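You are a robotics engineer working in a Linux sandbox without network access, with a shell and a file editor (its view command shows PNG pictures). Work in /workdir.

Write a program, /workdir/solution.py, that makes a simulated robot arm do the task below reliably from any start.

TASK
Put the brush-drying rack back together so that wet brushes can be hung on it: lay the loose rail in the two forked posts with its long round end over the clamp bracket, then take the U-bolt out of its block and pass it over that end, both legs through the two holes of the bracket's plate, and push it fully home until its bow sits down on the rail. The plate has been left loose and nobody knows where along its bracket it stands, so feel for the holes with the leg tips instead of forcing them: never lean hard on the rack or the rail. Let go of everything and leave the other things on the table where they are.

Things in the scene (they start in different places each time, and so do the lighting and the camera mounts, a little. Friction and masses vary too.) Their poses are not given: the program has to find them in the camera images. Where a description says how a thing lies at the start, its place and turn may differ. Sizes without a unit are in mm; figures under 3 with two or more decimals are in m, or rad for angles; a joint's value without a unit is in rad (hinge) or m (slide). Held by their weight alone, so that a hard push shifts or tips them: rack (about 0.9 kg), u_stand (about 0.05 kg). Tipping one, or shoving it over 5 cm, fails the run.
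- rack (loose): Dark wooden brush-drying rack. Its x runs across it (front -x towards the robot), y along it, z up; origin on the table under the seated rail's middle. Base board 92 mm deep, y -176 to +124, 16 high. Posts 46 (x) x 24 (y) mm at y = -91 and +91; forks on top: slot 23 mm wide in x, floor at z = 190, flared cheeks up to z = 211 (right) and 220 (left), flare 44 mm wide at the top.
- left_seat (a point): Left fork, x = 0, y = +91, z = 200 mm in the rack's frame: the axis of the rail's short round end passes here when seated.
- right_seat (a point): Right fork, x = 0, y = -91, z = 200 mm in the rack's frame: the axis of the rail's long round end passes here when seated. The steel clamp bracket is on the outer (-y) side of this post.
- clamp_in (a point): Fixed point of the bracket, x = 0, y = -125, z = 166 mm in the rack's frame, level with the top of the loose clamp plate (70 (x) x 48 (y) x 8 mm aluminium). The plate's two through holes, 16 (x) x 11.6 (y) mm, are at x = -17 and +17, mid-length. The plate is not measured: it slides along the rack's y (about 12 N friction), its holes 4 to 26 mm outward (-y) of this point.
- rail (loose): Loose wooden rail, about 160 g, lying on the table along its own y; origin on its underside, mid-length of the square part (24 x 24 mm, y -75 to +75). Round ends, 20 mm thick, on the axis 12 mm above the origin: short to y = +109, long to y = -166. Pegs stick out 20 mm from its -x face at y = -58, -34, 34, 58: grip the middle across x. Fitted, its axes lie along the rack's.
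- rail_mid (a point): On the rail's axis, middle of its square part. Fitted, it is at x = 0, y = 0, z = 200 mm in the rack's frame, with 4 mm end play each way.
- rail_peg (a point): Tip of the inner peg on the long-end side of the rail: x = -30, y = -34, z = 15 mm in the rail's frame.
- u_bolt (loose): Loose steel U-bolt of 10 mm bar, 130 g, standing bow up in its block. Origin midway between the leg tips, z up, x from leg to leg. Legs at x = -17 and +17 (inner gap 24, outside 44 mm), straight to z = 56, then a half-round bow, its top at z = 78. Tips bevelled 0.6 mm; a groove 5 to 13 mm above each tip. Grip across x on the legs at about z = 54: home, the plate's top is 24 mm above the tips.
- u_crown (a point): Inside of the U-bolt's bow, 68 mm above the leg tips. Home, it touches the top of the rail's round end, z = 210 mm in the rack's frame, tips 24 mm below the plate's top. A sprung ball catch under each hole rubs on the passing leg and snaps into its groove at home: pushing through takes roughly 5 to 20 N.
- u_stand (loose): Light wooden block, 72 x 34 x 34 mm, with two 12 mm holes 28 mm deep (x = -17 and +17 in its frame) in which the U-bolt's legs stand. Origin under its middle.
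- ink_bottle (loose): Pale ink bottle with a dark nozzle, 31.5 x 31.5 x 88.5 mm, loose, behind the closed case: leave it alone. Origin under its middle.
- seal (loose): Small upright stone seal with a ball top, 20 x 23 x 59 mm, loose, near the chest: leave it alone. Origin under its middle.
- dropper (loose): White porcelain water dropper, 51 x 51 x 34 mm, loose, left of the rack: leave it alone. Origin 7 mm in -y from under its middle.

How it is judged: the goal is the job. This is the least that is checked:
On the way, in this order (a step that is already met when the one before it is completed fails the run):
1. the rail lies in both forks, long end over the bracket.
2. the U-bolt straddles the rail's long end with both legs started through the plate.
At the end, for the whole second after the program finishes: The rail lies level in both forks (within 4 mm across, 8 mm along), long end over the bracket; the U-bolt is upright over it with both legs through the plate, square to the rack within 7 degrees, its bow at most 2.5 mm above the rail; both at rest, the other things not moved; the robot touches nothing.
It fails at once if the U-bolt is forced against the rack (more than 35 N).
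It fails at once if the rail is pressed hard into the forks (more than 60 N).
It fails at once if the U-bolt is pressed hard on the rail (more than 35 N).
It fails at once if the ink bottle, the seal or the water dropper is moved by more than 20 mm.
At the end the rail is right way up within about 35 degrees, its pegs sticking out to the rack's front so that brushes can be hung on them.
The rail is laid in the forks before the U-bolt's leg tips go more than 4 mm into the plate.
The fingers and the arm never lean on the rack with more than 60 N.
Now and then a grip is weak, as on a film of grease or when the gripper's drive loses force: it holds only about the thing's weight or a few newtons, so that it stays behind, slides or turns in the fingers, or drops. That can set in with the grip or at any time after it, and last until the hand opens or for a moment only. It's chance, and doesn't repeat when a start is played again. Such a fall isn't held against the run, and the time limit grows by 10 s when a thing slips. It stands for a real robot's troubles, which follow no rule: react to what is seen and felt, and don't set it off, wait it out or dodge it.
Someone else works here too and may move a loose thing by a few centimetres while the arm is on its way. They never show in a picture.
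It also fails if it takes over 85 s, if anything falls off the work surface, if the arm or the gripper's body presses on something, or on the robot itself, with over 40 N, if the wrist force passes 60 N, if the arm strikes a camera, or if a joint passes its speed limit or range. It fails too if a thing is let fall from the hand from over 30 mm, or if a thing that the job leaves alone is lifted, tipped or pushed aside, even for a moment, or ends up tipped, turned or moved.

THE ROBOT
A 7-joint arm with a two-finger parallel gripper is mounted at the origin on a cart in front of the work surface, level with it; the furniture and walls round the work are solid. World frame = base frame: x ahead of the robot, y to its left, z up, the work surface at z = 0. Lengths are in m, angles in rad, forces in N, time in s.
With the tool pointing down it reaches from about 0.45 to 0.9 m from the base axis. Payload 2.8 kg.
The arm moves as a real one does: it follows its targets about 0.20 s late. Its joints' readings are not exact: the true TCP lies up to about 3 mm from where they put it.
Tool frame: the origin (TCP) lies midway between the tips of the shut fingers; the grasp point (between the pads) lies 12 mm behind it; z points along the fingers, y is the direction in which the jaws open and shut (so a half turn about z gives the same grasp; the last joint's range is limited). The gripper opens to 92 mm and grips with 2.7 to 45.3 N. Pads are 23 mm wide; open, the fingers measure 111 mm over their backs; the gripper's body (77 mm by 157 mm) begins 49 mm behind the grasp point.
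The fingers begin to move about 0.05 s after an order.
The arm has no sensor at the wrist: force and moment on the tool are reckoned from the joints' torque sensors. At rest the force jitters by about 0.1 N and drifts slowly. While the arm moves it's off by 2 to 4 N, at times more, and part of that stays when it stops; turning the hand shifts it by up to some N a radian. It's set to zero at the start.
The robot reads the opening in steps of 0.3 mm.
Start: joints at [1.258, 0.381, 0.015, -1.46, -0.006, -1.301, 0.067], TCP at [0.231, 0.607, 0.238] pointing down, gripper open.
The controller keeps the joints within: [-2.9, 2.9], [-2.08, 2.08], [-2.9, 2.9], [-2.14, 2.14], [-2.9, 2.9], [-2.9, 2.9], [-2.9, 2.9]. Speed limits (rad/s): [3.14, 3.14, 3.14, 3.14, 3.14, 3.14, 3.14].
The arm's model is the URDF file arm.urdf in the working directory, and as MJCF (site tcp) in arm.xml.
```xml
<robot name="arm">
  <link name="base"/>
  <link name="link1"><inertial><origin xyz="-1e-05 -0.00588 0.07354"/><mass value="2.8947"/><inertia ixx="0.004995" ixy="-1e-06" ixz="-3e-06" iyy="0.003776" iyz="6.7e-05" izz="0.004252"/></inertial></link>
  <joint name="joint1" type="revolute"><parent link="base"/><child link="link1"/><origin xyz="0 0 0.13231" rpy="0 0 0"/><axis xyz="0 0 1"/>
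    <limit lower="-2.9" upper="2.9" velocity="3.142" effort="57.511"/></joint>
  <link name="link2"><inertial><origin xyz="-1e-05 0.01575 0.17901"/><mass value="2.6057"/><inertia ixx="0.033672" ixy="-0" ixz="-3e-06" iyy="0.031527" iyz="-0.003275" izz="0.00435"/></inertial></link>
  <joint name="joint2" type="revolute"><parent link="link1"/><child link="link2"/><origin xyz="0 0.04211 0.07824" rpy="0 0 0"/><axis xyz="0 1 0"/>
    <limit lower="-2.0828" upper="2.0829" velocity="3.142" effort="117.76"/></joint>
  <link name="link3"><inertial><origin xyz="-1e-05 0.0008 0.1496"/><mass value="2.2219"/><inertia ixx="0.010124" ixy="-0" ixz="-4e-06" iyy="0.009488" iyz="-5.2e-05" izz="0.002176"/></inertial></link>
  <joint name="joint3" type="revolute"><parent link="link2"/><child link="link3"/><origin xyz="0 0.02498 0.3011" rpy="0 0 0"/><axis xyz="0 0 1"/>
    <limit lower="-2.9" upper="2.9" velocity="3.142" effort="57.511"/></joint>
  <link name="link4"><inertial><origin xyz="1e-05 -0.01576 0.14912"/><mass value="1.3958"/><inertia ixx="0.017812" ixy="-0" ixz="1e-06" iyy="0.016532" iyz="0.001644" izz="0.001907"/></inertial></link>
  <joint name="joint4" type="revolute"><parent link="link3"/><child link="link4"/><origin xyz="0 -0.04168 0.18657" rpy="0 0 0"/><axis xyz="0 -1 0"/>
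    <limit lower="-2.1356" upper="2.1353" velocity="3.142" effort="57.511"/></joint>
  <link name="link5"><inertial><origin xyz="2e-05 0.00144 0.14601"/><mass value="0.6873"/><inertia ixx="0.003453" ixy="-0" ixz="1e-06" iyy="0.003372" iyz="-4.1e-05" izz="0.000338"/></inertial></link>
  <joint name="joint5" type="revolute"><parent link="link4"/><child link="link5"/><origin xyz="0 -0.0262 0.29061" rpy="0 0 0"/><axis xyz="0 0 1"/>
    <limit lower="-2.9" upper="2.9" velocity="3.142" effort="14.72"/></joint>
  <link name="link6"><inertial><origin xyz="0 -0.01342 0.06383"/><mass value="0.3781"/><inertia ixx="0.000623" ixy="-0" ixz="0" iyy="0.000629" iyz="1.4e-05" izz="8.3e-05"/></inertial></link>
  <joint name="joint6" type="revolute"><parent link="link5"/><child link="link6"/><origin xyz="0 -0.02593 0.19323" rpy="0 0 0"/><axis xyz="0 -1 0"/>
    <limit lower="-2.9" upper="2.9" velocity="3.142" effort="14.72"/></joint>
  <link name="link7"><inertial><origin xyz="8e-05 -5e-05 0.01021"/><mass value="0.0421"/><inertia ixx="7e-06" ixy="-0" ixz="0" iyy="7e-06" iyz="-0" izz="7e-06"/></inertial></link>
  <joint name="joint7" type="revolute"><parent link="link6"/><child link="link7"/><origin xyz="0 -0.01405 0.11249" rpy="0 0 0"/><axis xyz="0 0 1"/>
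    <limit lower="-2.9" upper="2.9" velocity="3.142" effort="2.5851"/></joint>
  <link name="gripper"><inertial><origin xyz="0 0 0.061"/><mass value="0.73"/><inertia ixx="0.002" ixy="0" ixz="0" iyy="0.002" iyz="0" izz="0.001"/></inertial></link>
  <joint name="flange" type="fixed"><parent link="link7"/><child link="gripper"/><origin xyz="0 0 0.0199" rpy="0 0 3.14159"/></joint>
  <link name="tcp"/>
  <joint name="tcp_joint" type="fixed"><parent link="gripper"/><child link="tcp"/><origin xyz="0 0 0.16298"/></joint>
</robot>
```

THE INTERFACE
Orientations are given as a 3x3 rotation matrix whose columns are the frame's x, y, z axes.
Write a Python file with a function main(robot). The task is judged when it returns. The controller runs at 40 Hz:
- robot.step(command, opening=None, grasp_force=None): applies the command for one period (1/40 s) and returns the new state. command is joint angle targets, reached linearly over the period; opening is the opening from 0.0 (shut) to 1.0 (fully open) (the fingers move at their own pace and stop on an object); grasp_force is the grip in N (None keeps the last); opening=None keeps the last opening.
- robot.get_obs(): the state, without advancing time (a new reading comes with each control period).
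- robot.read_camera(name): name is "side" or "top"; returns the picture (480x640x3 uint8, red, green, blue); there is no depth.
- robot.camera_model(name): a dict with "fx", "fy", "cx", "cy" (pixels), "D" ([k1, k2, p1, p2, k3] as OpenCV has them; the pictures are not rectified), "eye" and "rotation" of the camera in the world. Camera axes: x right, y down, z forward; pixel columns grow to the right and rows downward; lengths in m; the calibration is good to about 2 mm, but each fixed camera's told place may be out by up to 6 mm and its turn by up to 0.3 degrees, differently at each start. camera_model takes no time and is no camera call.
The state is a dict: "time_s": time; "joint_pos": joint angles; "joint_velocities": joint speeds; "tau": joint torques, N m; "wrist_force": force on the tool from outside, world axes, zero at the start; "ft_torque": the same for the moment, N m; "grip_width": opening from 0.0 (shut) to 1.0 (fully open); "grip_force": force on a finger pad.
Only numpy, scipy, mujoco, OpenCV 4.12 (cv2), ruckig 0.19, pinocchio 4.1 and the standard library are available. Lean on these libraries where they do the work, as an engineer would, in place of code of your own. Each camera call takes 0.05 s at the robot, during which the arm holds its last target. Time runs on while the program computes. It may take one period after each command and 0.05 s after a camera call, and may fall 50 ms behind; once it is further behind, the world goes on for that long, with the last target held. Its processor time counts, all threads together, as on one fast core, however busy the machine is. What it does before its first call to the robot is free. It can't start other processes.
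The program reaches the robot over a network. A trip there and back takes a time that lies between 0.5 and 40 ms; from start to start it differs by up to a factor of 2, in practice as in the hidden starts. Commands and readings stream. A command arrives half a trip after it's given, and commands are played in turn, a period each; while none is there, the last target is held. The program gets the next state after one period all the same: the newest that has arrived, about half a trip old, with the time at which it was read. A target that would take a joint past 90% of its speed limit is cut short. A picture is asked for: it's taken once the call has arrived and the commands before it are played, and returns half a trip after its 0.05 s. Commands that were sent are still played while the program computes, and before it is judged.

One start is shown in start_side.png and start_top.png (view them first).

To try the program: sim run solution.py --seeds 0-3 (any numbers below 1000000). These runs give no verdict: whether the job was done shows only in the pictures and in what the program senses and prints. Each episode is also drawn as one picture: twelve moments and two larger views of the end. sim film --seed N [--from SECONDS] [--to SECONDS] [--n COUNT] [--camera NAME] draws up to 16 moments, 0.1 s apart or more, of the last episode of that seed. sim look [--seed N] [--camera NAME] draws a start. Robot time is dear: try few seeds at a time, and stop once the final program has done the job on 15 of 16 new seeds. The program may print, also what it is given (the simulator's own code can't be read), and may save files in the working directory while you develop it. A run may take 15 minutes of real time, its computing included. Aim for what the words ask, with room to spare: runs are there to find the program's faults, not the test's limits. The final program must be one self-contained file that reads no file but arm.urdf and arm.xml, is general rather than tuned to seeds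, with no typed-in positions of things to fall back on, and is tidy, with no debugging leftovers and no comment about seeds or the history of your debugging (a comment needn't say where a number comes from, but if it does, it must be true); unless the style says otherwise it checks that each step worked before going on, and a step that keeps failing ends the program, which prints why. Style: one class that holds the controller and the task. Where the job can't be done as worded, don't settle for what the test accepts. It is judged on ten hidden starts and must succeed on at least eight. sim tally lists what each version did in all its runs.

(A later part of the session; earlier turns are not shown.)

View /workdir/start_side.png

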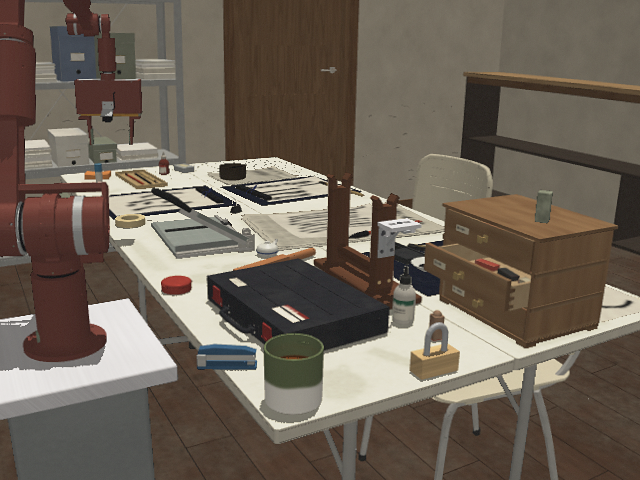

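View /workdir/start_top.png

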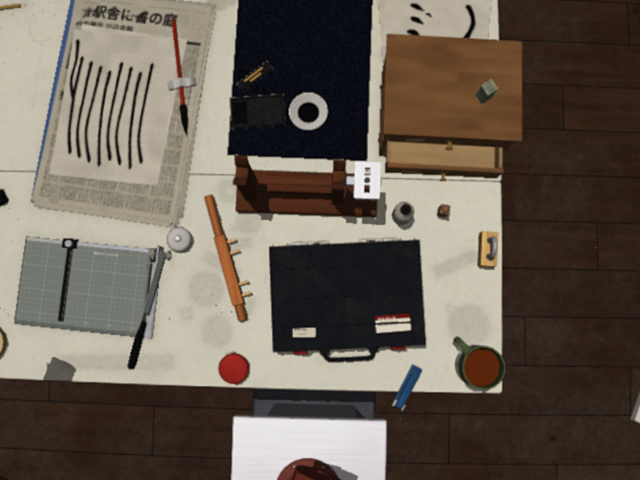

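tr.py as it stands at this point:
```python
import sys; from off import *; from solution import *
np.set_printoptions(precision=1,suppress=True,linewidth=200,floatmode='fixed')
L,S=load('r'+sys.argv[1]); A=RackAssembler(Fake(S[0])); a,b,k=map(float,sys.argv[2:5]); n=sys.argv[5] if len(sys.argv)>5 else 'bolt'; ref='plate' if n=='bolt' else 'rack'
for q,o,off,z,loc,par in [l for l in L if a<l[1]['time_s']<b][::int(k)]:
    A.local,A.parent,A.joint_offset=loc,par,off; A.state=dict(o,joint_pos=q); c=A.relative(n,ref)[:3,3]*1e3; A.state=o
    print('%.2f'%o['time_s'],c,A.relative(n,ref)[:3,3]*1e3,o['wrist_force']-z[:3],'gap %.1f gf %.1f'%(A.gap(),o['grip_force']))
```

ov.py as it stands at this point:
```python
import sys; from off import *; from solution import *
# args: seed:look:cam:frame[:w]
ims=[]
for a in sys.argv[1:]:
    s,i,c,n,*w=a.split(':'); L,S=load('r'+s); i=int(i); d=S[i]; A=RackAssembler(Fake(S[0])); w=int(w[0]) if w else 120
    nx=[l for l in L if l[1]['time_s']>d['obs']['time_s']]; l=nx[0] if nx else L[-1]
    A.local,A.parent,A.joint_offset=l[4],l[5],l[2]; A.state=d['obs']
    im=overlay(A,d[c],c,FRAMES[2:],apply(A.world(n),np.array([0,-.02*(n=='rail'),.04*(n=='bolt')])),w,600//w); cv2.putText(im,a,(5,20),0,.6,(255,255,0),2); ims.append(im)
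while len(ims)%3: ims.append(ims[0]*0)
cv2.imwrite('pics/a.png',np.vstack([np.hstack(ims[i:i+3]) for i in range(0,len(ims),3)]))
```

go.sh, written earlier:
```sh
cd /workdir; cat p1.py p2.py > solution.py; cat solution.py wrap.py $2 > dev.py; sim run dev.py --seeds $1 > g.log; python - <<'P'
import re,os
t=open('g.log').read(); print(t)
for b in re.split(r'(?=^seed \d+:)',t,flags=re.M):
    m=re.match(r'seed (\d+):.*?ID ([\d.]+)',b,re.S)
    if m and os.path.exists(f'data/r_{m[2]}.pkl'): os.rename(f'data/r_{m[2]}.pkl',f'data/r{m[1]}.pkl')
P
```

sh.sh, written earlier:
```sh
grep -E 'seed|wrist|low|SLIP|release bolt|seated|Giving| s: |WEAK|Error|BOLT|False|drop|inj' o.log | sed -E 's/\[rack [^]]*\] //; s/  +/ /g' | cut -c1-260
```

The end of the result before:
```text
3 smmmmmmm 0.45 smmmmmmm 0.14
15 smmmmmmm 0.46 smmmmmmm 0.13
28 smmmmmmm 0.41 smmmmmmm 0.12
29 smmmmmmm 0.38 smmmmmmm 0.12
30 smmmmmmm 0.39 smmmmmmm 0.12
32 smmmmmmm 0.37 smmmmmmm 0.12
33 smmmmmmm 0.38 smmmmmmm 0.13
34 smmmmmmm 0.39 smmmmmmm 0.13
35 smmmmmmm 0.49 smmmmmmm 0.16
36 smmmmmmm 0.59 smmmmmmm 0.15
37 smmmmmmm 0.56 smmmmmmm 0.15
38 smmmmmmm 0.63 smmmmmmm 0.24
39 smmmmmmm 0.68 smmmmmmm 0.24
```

```bash
cd /workdir; cat > inj3.py <<'E'

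class Dev(Dev):
    drop=None; over_=False
    def step(s,g=None):
        if s.drop is not None and not s.over_:
            t=s.state['time_s']-s.drop
            if not s.held: s.over_=True; s.squeeze=45
            elif t>0 and MODE=='drop': s.opening=(s.grasp.width+1)/92 if t<.2 else 0; s.squeeze=3 if t<.2 else 45
            elif t>0: s.squeeze=2.7
        super().step(g)
    def close_on(s,n):
        super().close_on(n)
        if n==PART and s.drop is None: s.drop=s.state['time_s']+DT; print('inj',PART,MODE,DT,round(s.drop,1))
    def sidestep(s): print('inj sidestep',s.last_bump); super().sidestep()
    def roll_rail(s): print('inj roll',roll_of(s.local['rail'])); super().roll_rail()
E
cat > inj.sh <<'E'
: > o.log; for c in "$@"; do set -- $c; (cat inj3.py; echo "PART,MODE,DT='$2','$3',$4") > inj.py; bash go.sh $1 inj.py >> o.log; done; bash sh.sh
E
bash inj.sh "18 none drop 0" "21 rail drop 1.4" "23 rail drop 2.2" "26 bolt drop 2.45" "29 bolt drop 4.2" "35 bolt weak 6"
```

```text
seed 18: ran (47.77 s, 4.79 s of it while the program computed)
 {'wrist_N': 3.55, 'joint_speed': 0.6}; upsets: ['rail was moved 35 mm at 5.2 s']
 10 t39.0 <bolt 0.52> <bolt 0.52> low-5:1@[ 0. -5.1]
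 11 t41.3 <bolt 0.49> <bolt 0.48> low-20:1@[ -0.7 -20.5] low-25:0@[ -0.8 -23.4]
 release bolt [ -0.9 -0.8 -23.4 -0. -0. 0. ] [ 0.42 -0.23 2.62]
 The rail is seated and the U-bolt is home.
 12 t46.0 pla/t56 <bolt 0.52> BOLT True [ -1.1 -0. -22.6 2. -0.3 -0.2] <rail 0.70> <rail 0.70> RAIL True [ -1. 1.1 200.3 0. -8.3 0.2]
seed 21: ran (54.68 s, 5.44 s of it while the program computed)
 {'wrist_N': 2.81, 'joint_speed': 0.42}
 inj rail drop 1.4 10.4
 10.8 s: the rail slipped out of the fingers
 3 t13.6 <rail 0.45> <rail 0.47> rai/t33 rai/s27 RAIL False [ -3. -9. 200. 7.5 -10. -0.7] [rail 0.84 d243] <rail 0.74>
 11 t46.4 <bolt 0.50> <bolt 0.50> low-5:1@[-0. -5.]
 12 t48.5 han/t56 <bolt 0.47> <bolt 0.47> low-20:1@[ -0.2 -20.6] low-25:0@[ -0.4 -22.8]
 release bolt [ -1.1 -0.4 -22.8 0. -0. -0. ] [-0.24 0.78 2.6 ]
 The rail is seated and the U-bolt is home.
 13 t52.9 han/s59 pla/t50 <bolt 0.50> BOLT True [ -2. -0. -22.2 1.4 -0.3 -0.1] <rail 0.63> <rail 0.65> RAIL True [ -2. 0.1 200.3 -0.1 -9.9 -0.1]
 ID 0.38020 ('WEAK', (10.5, 3.0), (11.9, 0.0), (13.4, 0.0))
seed 23: ran (47.45 s, 5.36 s of it while the program computed)
 {'wrist_N': 2.41, 'joint_speed': 0.6}; upsets: ['rail was moved 27 mm at 2.0 s']
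 inj rail drop 2.2 11.2
 11.6 s: the rail slipped out of the fingers
 3 t14.6 <rail 0.46> <rail 0.50> rai/t40 rai/s19 RAIL False [ 3. -4. 206. 4. -109.9 -5.8] [rail 0.82 d254] <rail 0.67>
 23.4 s: the fingers missed the rail
 6 t26.5 <rail 0.46> <rail 0.50> rai/s23 RAIL False [ -1.3 -4.5 200.4 2.4 -127.3 -5. ] [rail 0.82 d255] <rail 0.67>
 34.8 s: the fingers missed the rail
 9 t37.9 <rail 0.46> <rail 0.50> rai/t36 rai/s22 RAIL False [ 3. -4. 206. 4. -109.9 -5.8] [rail 0.82 d257] <rail 0.68>
 46.1 s: the fingers missed the rail
 Giving up: the rail could not be fitted in 4 attempts.
 ID 0.36451 ('WEAK', (10.7, 33.7), (12.8, 0.0), (14.4, 0.0))
seed 26: ran (41.24 s, 6.93 s of it while the program computed)
 {'wrist_N': 3.45, 'joint_speed': 0.53}
 inj bolt drop 2.45 29.4
 29.8 s: the bolt slipped out of the fingers
 33.0 s: the hand cannot get at the U-bolt
 7 t33.0 <bolt 0.25> <bolt 0.26> BOLT False [ 0. 18. -4. -52. 0. -0.] [stand 0.88 d2] bol/t43 bol/s8 [bolt 0.78 d251] <bolt 0.65> [bolt 0.44 d275] <bolt 0.36> bol/t19 [bolt 0.41 d260] <bolt 0.38> bol/t15
 36.2 s: the hand cannot get at the U-bolt
 8 t36.2 <bolt 0.25> <bolt 0.26> BOLT False [ 0. 22. -4. -52. 0. -0.] [stand 0.89 d2] bol/s9 [bolt 0.78 d249] <bolt 0.66> [bolt 0.50 d205] <bolt 0.40> bol/t18 [bolt 0.42 d384] <bolt 0.46> bol/t25
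 38.9 s: the hand cannot get at the U-bolt
 Giving up: the U-bolt could not be fitted in 4 attempts.
 9 t38.9 <bolt 0.25> <bolt 0.26> BOLT False [ -0. 18. -4. -52. -0. 0.] [stand 0.88 d2] bol/s6 [bolt 0.78 d249] <bolt 0.65> [bolt 0.46 d205] <bolt 0.41> bol/t21 [bolt 0.45 d400] <bolt 0.50> bol/t29
 ID 0.36013 ('WEAK', (29.4, 2.8), (31.1, 0.0), (32.8, 0.0))
seed 29: ran (43.54 s, 3.81 s of it while the program computed)
 {'wrist_N': 3.86, 'joint_speed': 0.56}
 inj bolt drop 4.2 30.4
 30.8 s: the bolt slipped out of the fingers
 8 t34.3 <bolt 0.54> bol/t31 BOLT True [ -0.8 -0.1 -21.4 3.7 -0.3 -0.8] low-20:1@[ -0.1 -21.4] low-25:0@[ -1.5 -22.8]
 release bolt [ -0.3 -1.5 -22.8 -0.1 -0. -0.7] [-0.76 -0.99 2.57]
 The rail is seated and the U-bolt is home.
 9 t41.9 <bolt 0.52> BOLT True [ -1.8 -0.1 -22.6 -1.4 -0.6 -0.1] <rail 0.69> <rail 0.71> RAIL True [ -1.9 0.4 200.4 -0.2 -21.1 0.1]
 ID 0.38088 ('WEAK', (30.5, 2.8), (32.3, 0.0), (34.1, 0.0))
seed 35: ran (50.24 s, 2.88 s of it while the program computed)
 {'wrist_N': 8.25, 'joint_speed': 0.41}; upsets: ['rail was moved 22 mm at 2.0 s']
 inj bolt weak 6 32.5
 8 t33.5 han/t57 <bolt 0.46> <bolt 0.46> low-5:1@[-0.1 -5.1]
 release bolt [-0.7 -0.1 -6.6 0.1 0. -0. ] [ 1.04 0.83 -0.42]
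 42.9 s: the U-bolt jams in the plate
 44.9 s: the U-bolt jams in the plate
 46.9 s: the U-bolt jams in the plate
 48.9 s: the U-bolt jams in the plate
 Giving up: the U-bolt could not be fitted in 4 attempts.
 low-20:0@[ -2. -19.1] low-20:0@[ -2. -19.1] low-20:0@[ -2. -19.1] low-20:0@[ -2. -19.1]
 ID 0.37618 ('WEAK', (32.6, 2.6), (34.1, 2.7), (35.5, 2.7))
```

```bash
cd /workdir; grep -A22 'seed 35' o.log | tail -12 | cut -c1-200; python tr.py 35 34 43 10; python tr.py 23 19.5 23.5 10 rail; python ov.py 35:8:side:bolt:75 35:9:side:bolt:75 23:3:top:rail:200 23:5:side:rail:200 26:7:top:bolt:200 26:7:side:bolt:200
```

View /workdir/pics/a.png

```text
        7 t30.4 [rack 0.59 d3] <bolt 0.58> <bolt 0.58>
        8 t33.5 han/t57 <bolt 0.46> <bolt 0.46> low-5:1@[-0.1 -5.1]
        9 t35.6 han/t60 <bolt 0.48> <bolt 0.47>
    release bolt [-0.7 -0.1 -6.6  0.1  0.  -0. ] [ 1.04  0.83 -0.42]
    42.9 s: the U-bolt jams in the plate
    44.9 s: the U-bolt jams in the plate
    46.9 s: the U-bolt jams in the plate
    48.9 s: the U-bolt jams in the plate
    Giving up: the U-bolt could not be fitted in 4 attempts.
        low-20:0@[ -2.  -19.1] low-20:0@[ -2.  -19.1] low-20:0@[ -2.  -19.1] low-20:0@[ -2.  -19.1]
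    ID 0.37618 ('WEAK', (32.6, 2.6), (34.1, 2.7), (35.5, 2.7))
/workdir/pics/film_71_35.png
34.02 [-0.6 -0.0  0.8] [-0.6  0.0  1.9] [0.6 0.6 0.4] gap 43.9 gf 2.7
34.27 [-0.6 -0.0 -0.8] [-0.6 -0.0  0.6] [0.7 0.2 0.2] gap 43.9 gf 2.7
34.52 [-0.6 -0.0 -2.3] [-0.6 -0.0 -0.9] [ 1.1  0.6 -0.2] gap 43.9 gf 2.7
34.77 [-0.6 -0.0 -3.7] [-0.6 -0.1 -2.3] [1.2 0.4 0.3] gap 43.9 gf 2.7
35.02 [-0.6 -0.0 -5.4] [-0.6 -0.0 -3.8] [ 0.8  0.4 -0.5] gap 43.9 gf 2.7
35.27 [-0.6 -0.0 -6.6] [-0.6 -0.1 -5.4] [ 1.4  0.5 -0.5] gap 43.9 gf 2.7
35.70 [-0.7 -0.1 -6.6] [-0.7 -0.1 -6.6] [ 1.0  0.6 -0.5] gap 43.3 gf 45.2
35.95 [-0.7 -0.1 -6.6] [-0.7 -0.1 -6.6] [1.2 0.6 0.7] gap 60.2 gf 0.0
36.20 [-0.7 -0.1 -6.6] [-0.7 -0.1 -6.6] [1.5 0.5 1.2] gap 60.8 gf 0.0
36.45 [-0.7 -0.1 -6.6] [-0.7 -0.1 -6.6] [1.4 0.5 1.3] gap 48.7 gf 0.0
36.70 [-0.4 -0.1 -8.4] [-0.4 -0.1 -6.6] [2.1 0.8 1.5] gap 43.0 gf 45.0
36.95 [-0.4 -0.1 -8.8] [-0.3 -0.1 -7.1] [1.3 1.3 2.6] gap 43.0 gf 45.0
37.20 [-0.3 -0.2 -9.6] [-0.3 -0.3 -8.0] [1.2 1.1 3.4] gap 43.0 gf 45.0
37.45 [ -0.3  -0.4 -12.3] [ -0.3  -2.0 -11.0] [ 2.0  1.5 -0.9] gap 43.0 gf 45.0
37.70 [ -0.3  -1.0 -14.8] [ -0.2  -1.6 -13.3] [ 2.2  0.8 -1.5] gap 43.0 gf 45.0
37.95 [ -0.3  -1.1 -16.7] [ -0.4  -1.1 -15.1] [ 1.1  0.6 -0.7] gap 43.0 gf 45.0
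38.20 [ -0.3  -1.1 -17.4] [ -0.4  -1.0 -15.7] [0.1 0.5 3.1] gap 43.0 gf 45.0
38.45 [ -0.4  -1.1 -18.1] [ -0.5  -1.2 -16.4] [ 0.1 -0.0  4.4] gap 43.0 gf 45.0
38.70 [ -0.4  -1.2 -19.1] [ -0.4  -1.6 -17.4] [-0.6 -0.9  6.2] gap 43.0 gf 45.0
38.95 [ -0.4  -1.4 -19.5] [ -0.3  -1.7 -17.8] [-0.8 -0.7  7.8] gap 43.0 gf 45.0
39.20 [ -0.3  -1.5 -19.7] [ -0.2  -1.7 -18.0] [-0.9 -0.7  8.0] gap 43.0 gf 45.0
39.45 [ -0.3  -1.6 -19.8] [ -0.2  -1.7 -18.1] [-0.9 -0.4  8.0] gap 43.0 gf 45.0
39.70 [ -0.2  -1.6 -19.9] [ -0.2  -1.7 -18.1] [-1.1 -0.2  8.0] gap 43.0 gf 45.0
39.95 [ -0.2  -1.7 -19.9] [ -0.1  -1.7 -18.1] [-1.0 -0.1  8.3] gap 43.0 gf 45.0
40.20 [ -0.2  -1.7 -19.9] [ -0.1  -1.7 -18.2] [-0.9 -0.0  8.5] gap 43.0 gf 45.0
40.45 [ -0.2  -1.7 -20.1] [ -0.2  -1.7 -18.4] [-1.0  0.2  7.7] gap 43.0 gf 45.0
40.70 [ -0.2  -1.7 -20.3] [ -0.1  -1.8 -18.5] [-1.0  0.4  7.6] gap 43.0 gf 45.0
40.95 [ -0.1  -1.8 -20.5] [ -0.1  -1.9 -18.8] [-0.6  0.4  7.2] gap 43.0 gf 45.0
41.20 [ -0.1  -1.8 -20.7] [ -0.0  -1.9 -19.0] [-0.9  0.4  7.7] gap 43.0 gf 45.0
41.45 [ -0.1  -1.9 -20.8] [  0.0  -2.0 -19.0] [-1.0  0.3  7.9] gap 43.0 gf 45.0
41.70 [ -0.0  -1.9 -20.8] [  0.0  -2.0 -19.0] [-1.1  0.5  8.1] gap 43.0 gf 45.0
41.95 [ -0.0  -1.9 -20.8] [  0.0  -2.0 -19.1] [-1.2  0.5  8.0] gap 43.0 gf 45.0
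42.20 [ -0.0  -1.9 -20.8] [  0.0  -2.0 -19.1] [-1.1  0.5  8.1] gap 43.0 gf 45.0
42.45 [  0.0  -2.0 -20.8] [  0.0  -2.0 -19.1] [-1.1  0.5  8.1] gap 43.0 gf 45.0
42.70 [  0.0  -2.0 -20.8] [  0.0  -2.0 -19.1] [-1.1  0.5  8.2] gap 43.0 gf 45.0
42.95 [  0.0  -2.0 -20.8] [  0.0  -2.0 -19.1] [-1.1  0.6  8.1] gap 43.0 gf 45.0
19.51 [-129.7   54.0   12.0] [-129.7   54.0   12.0] [ 1.4  1.4 -0.0] gap 56.0 gf 0.0
19.76 [-129.7   54.0   12.0] [-129.7   54.0   12.0] [ 2.3  0.8 -0.5] gap 56.0 gf 0.0
20.65 [-129.7   54.1   12.0] [-129.7   54.1   12.0] [ 0.9  1.0 -0.0] gap 56.0 gf 0.0
20.90 [-129.7   54.1   12.0] [-129.7   54.1   12.0] [-0.0  0.2  0.3] gap 56.0 gf 0.0
21.15 [-129.7   54.1   12.0] [-129.7   54.1   12.0] [0.5 0.7 0.4] gap 56.0 gf 0.0
21.40 [-129.7   54.1   12.0] [-129.7   54.1   12.0] [0.6 0.6 0.1] gap 56.0 gf 0.0
21.65 [-129.7   54.1   12.0] [-129.7   54.1   12.0] [ 1.4 -0.3 -0.2] gap 56.0 gf 0.0
21.90 [-129.7   54.1   12.0] [-129.7   54.1   12.0] [1.0 0.0 0.3] gap 56.0 gf 0.0
22.15 [-129.7   54.1   12.0] [-129.7   54.1   12.0] [-0.7  0.2  0.2] gap 56.0 gf 0.0
22.40 [-129.7   54.1   12.0] [-129.7   54.1   12.0] [-0.0  1.2 -0.3] gap 56.0 gf 0.0
22.65 [-129.7   54.1   12.0] [-129.7   54.1   12.0] [-0.0  0.4 -0.6] gap 56.0 gf 0.0
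22.90 [-129.7   54.1   12.0] [-129.7   54.1   12.0] [ 0.3  0.7 -0.7] gap 56.0 gf 0.0
23.15 [-129.7   54.1   12.0] [-129.7   54.1   12.0] [ 0.3  1.2 -0.7] gap 47.1 gf 0.0
23.40 [-129.7   54.1   12.0] [-129.7   54.1   12.0] [-0.0  0.7 -1.0] gap 29.3 gf 42.9
```

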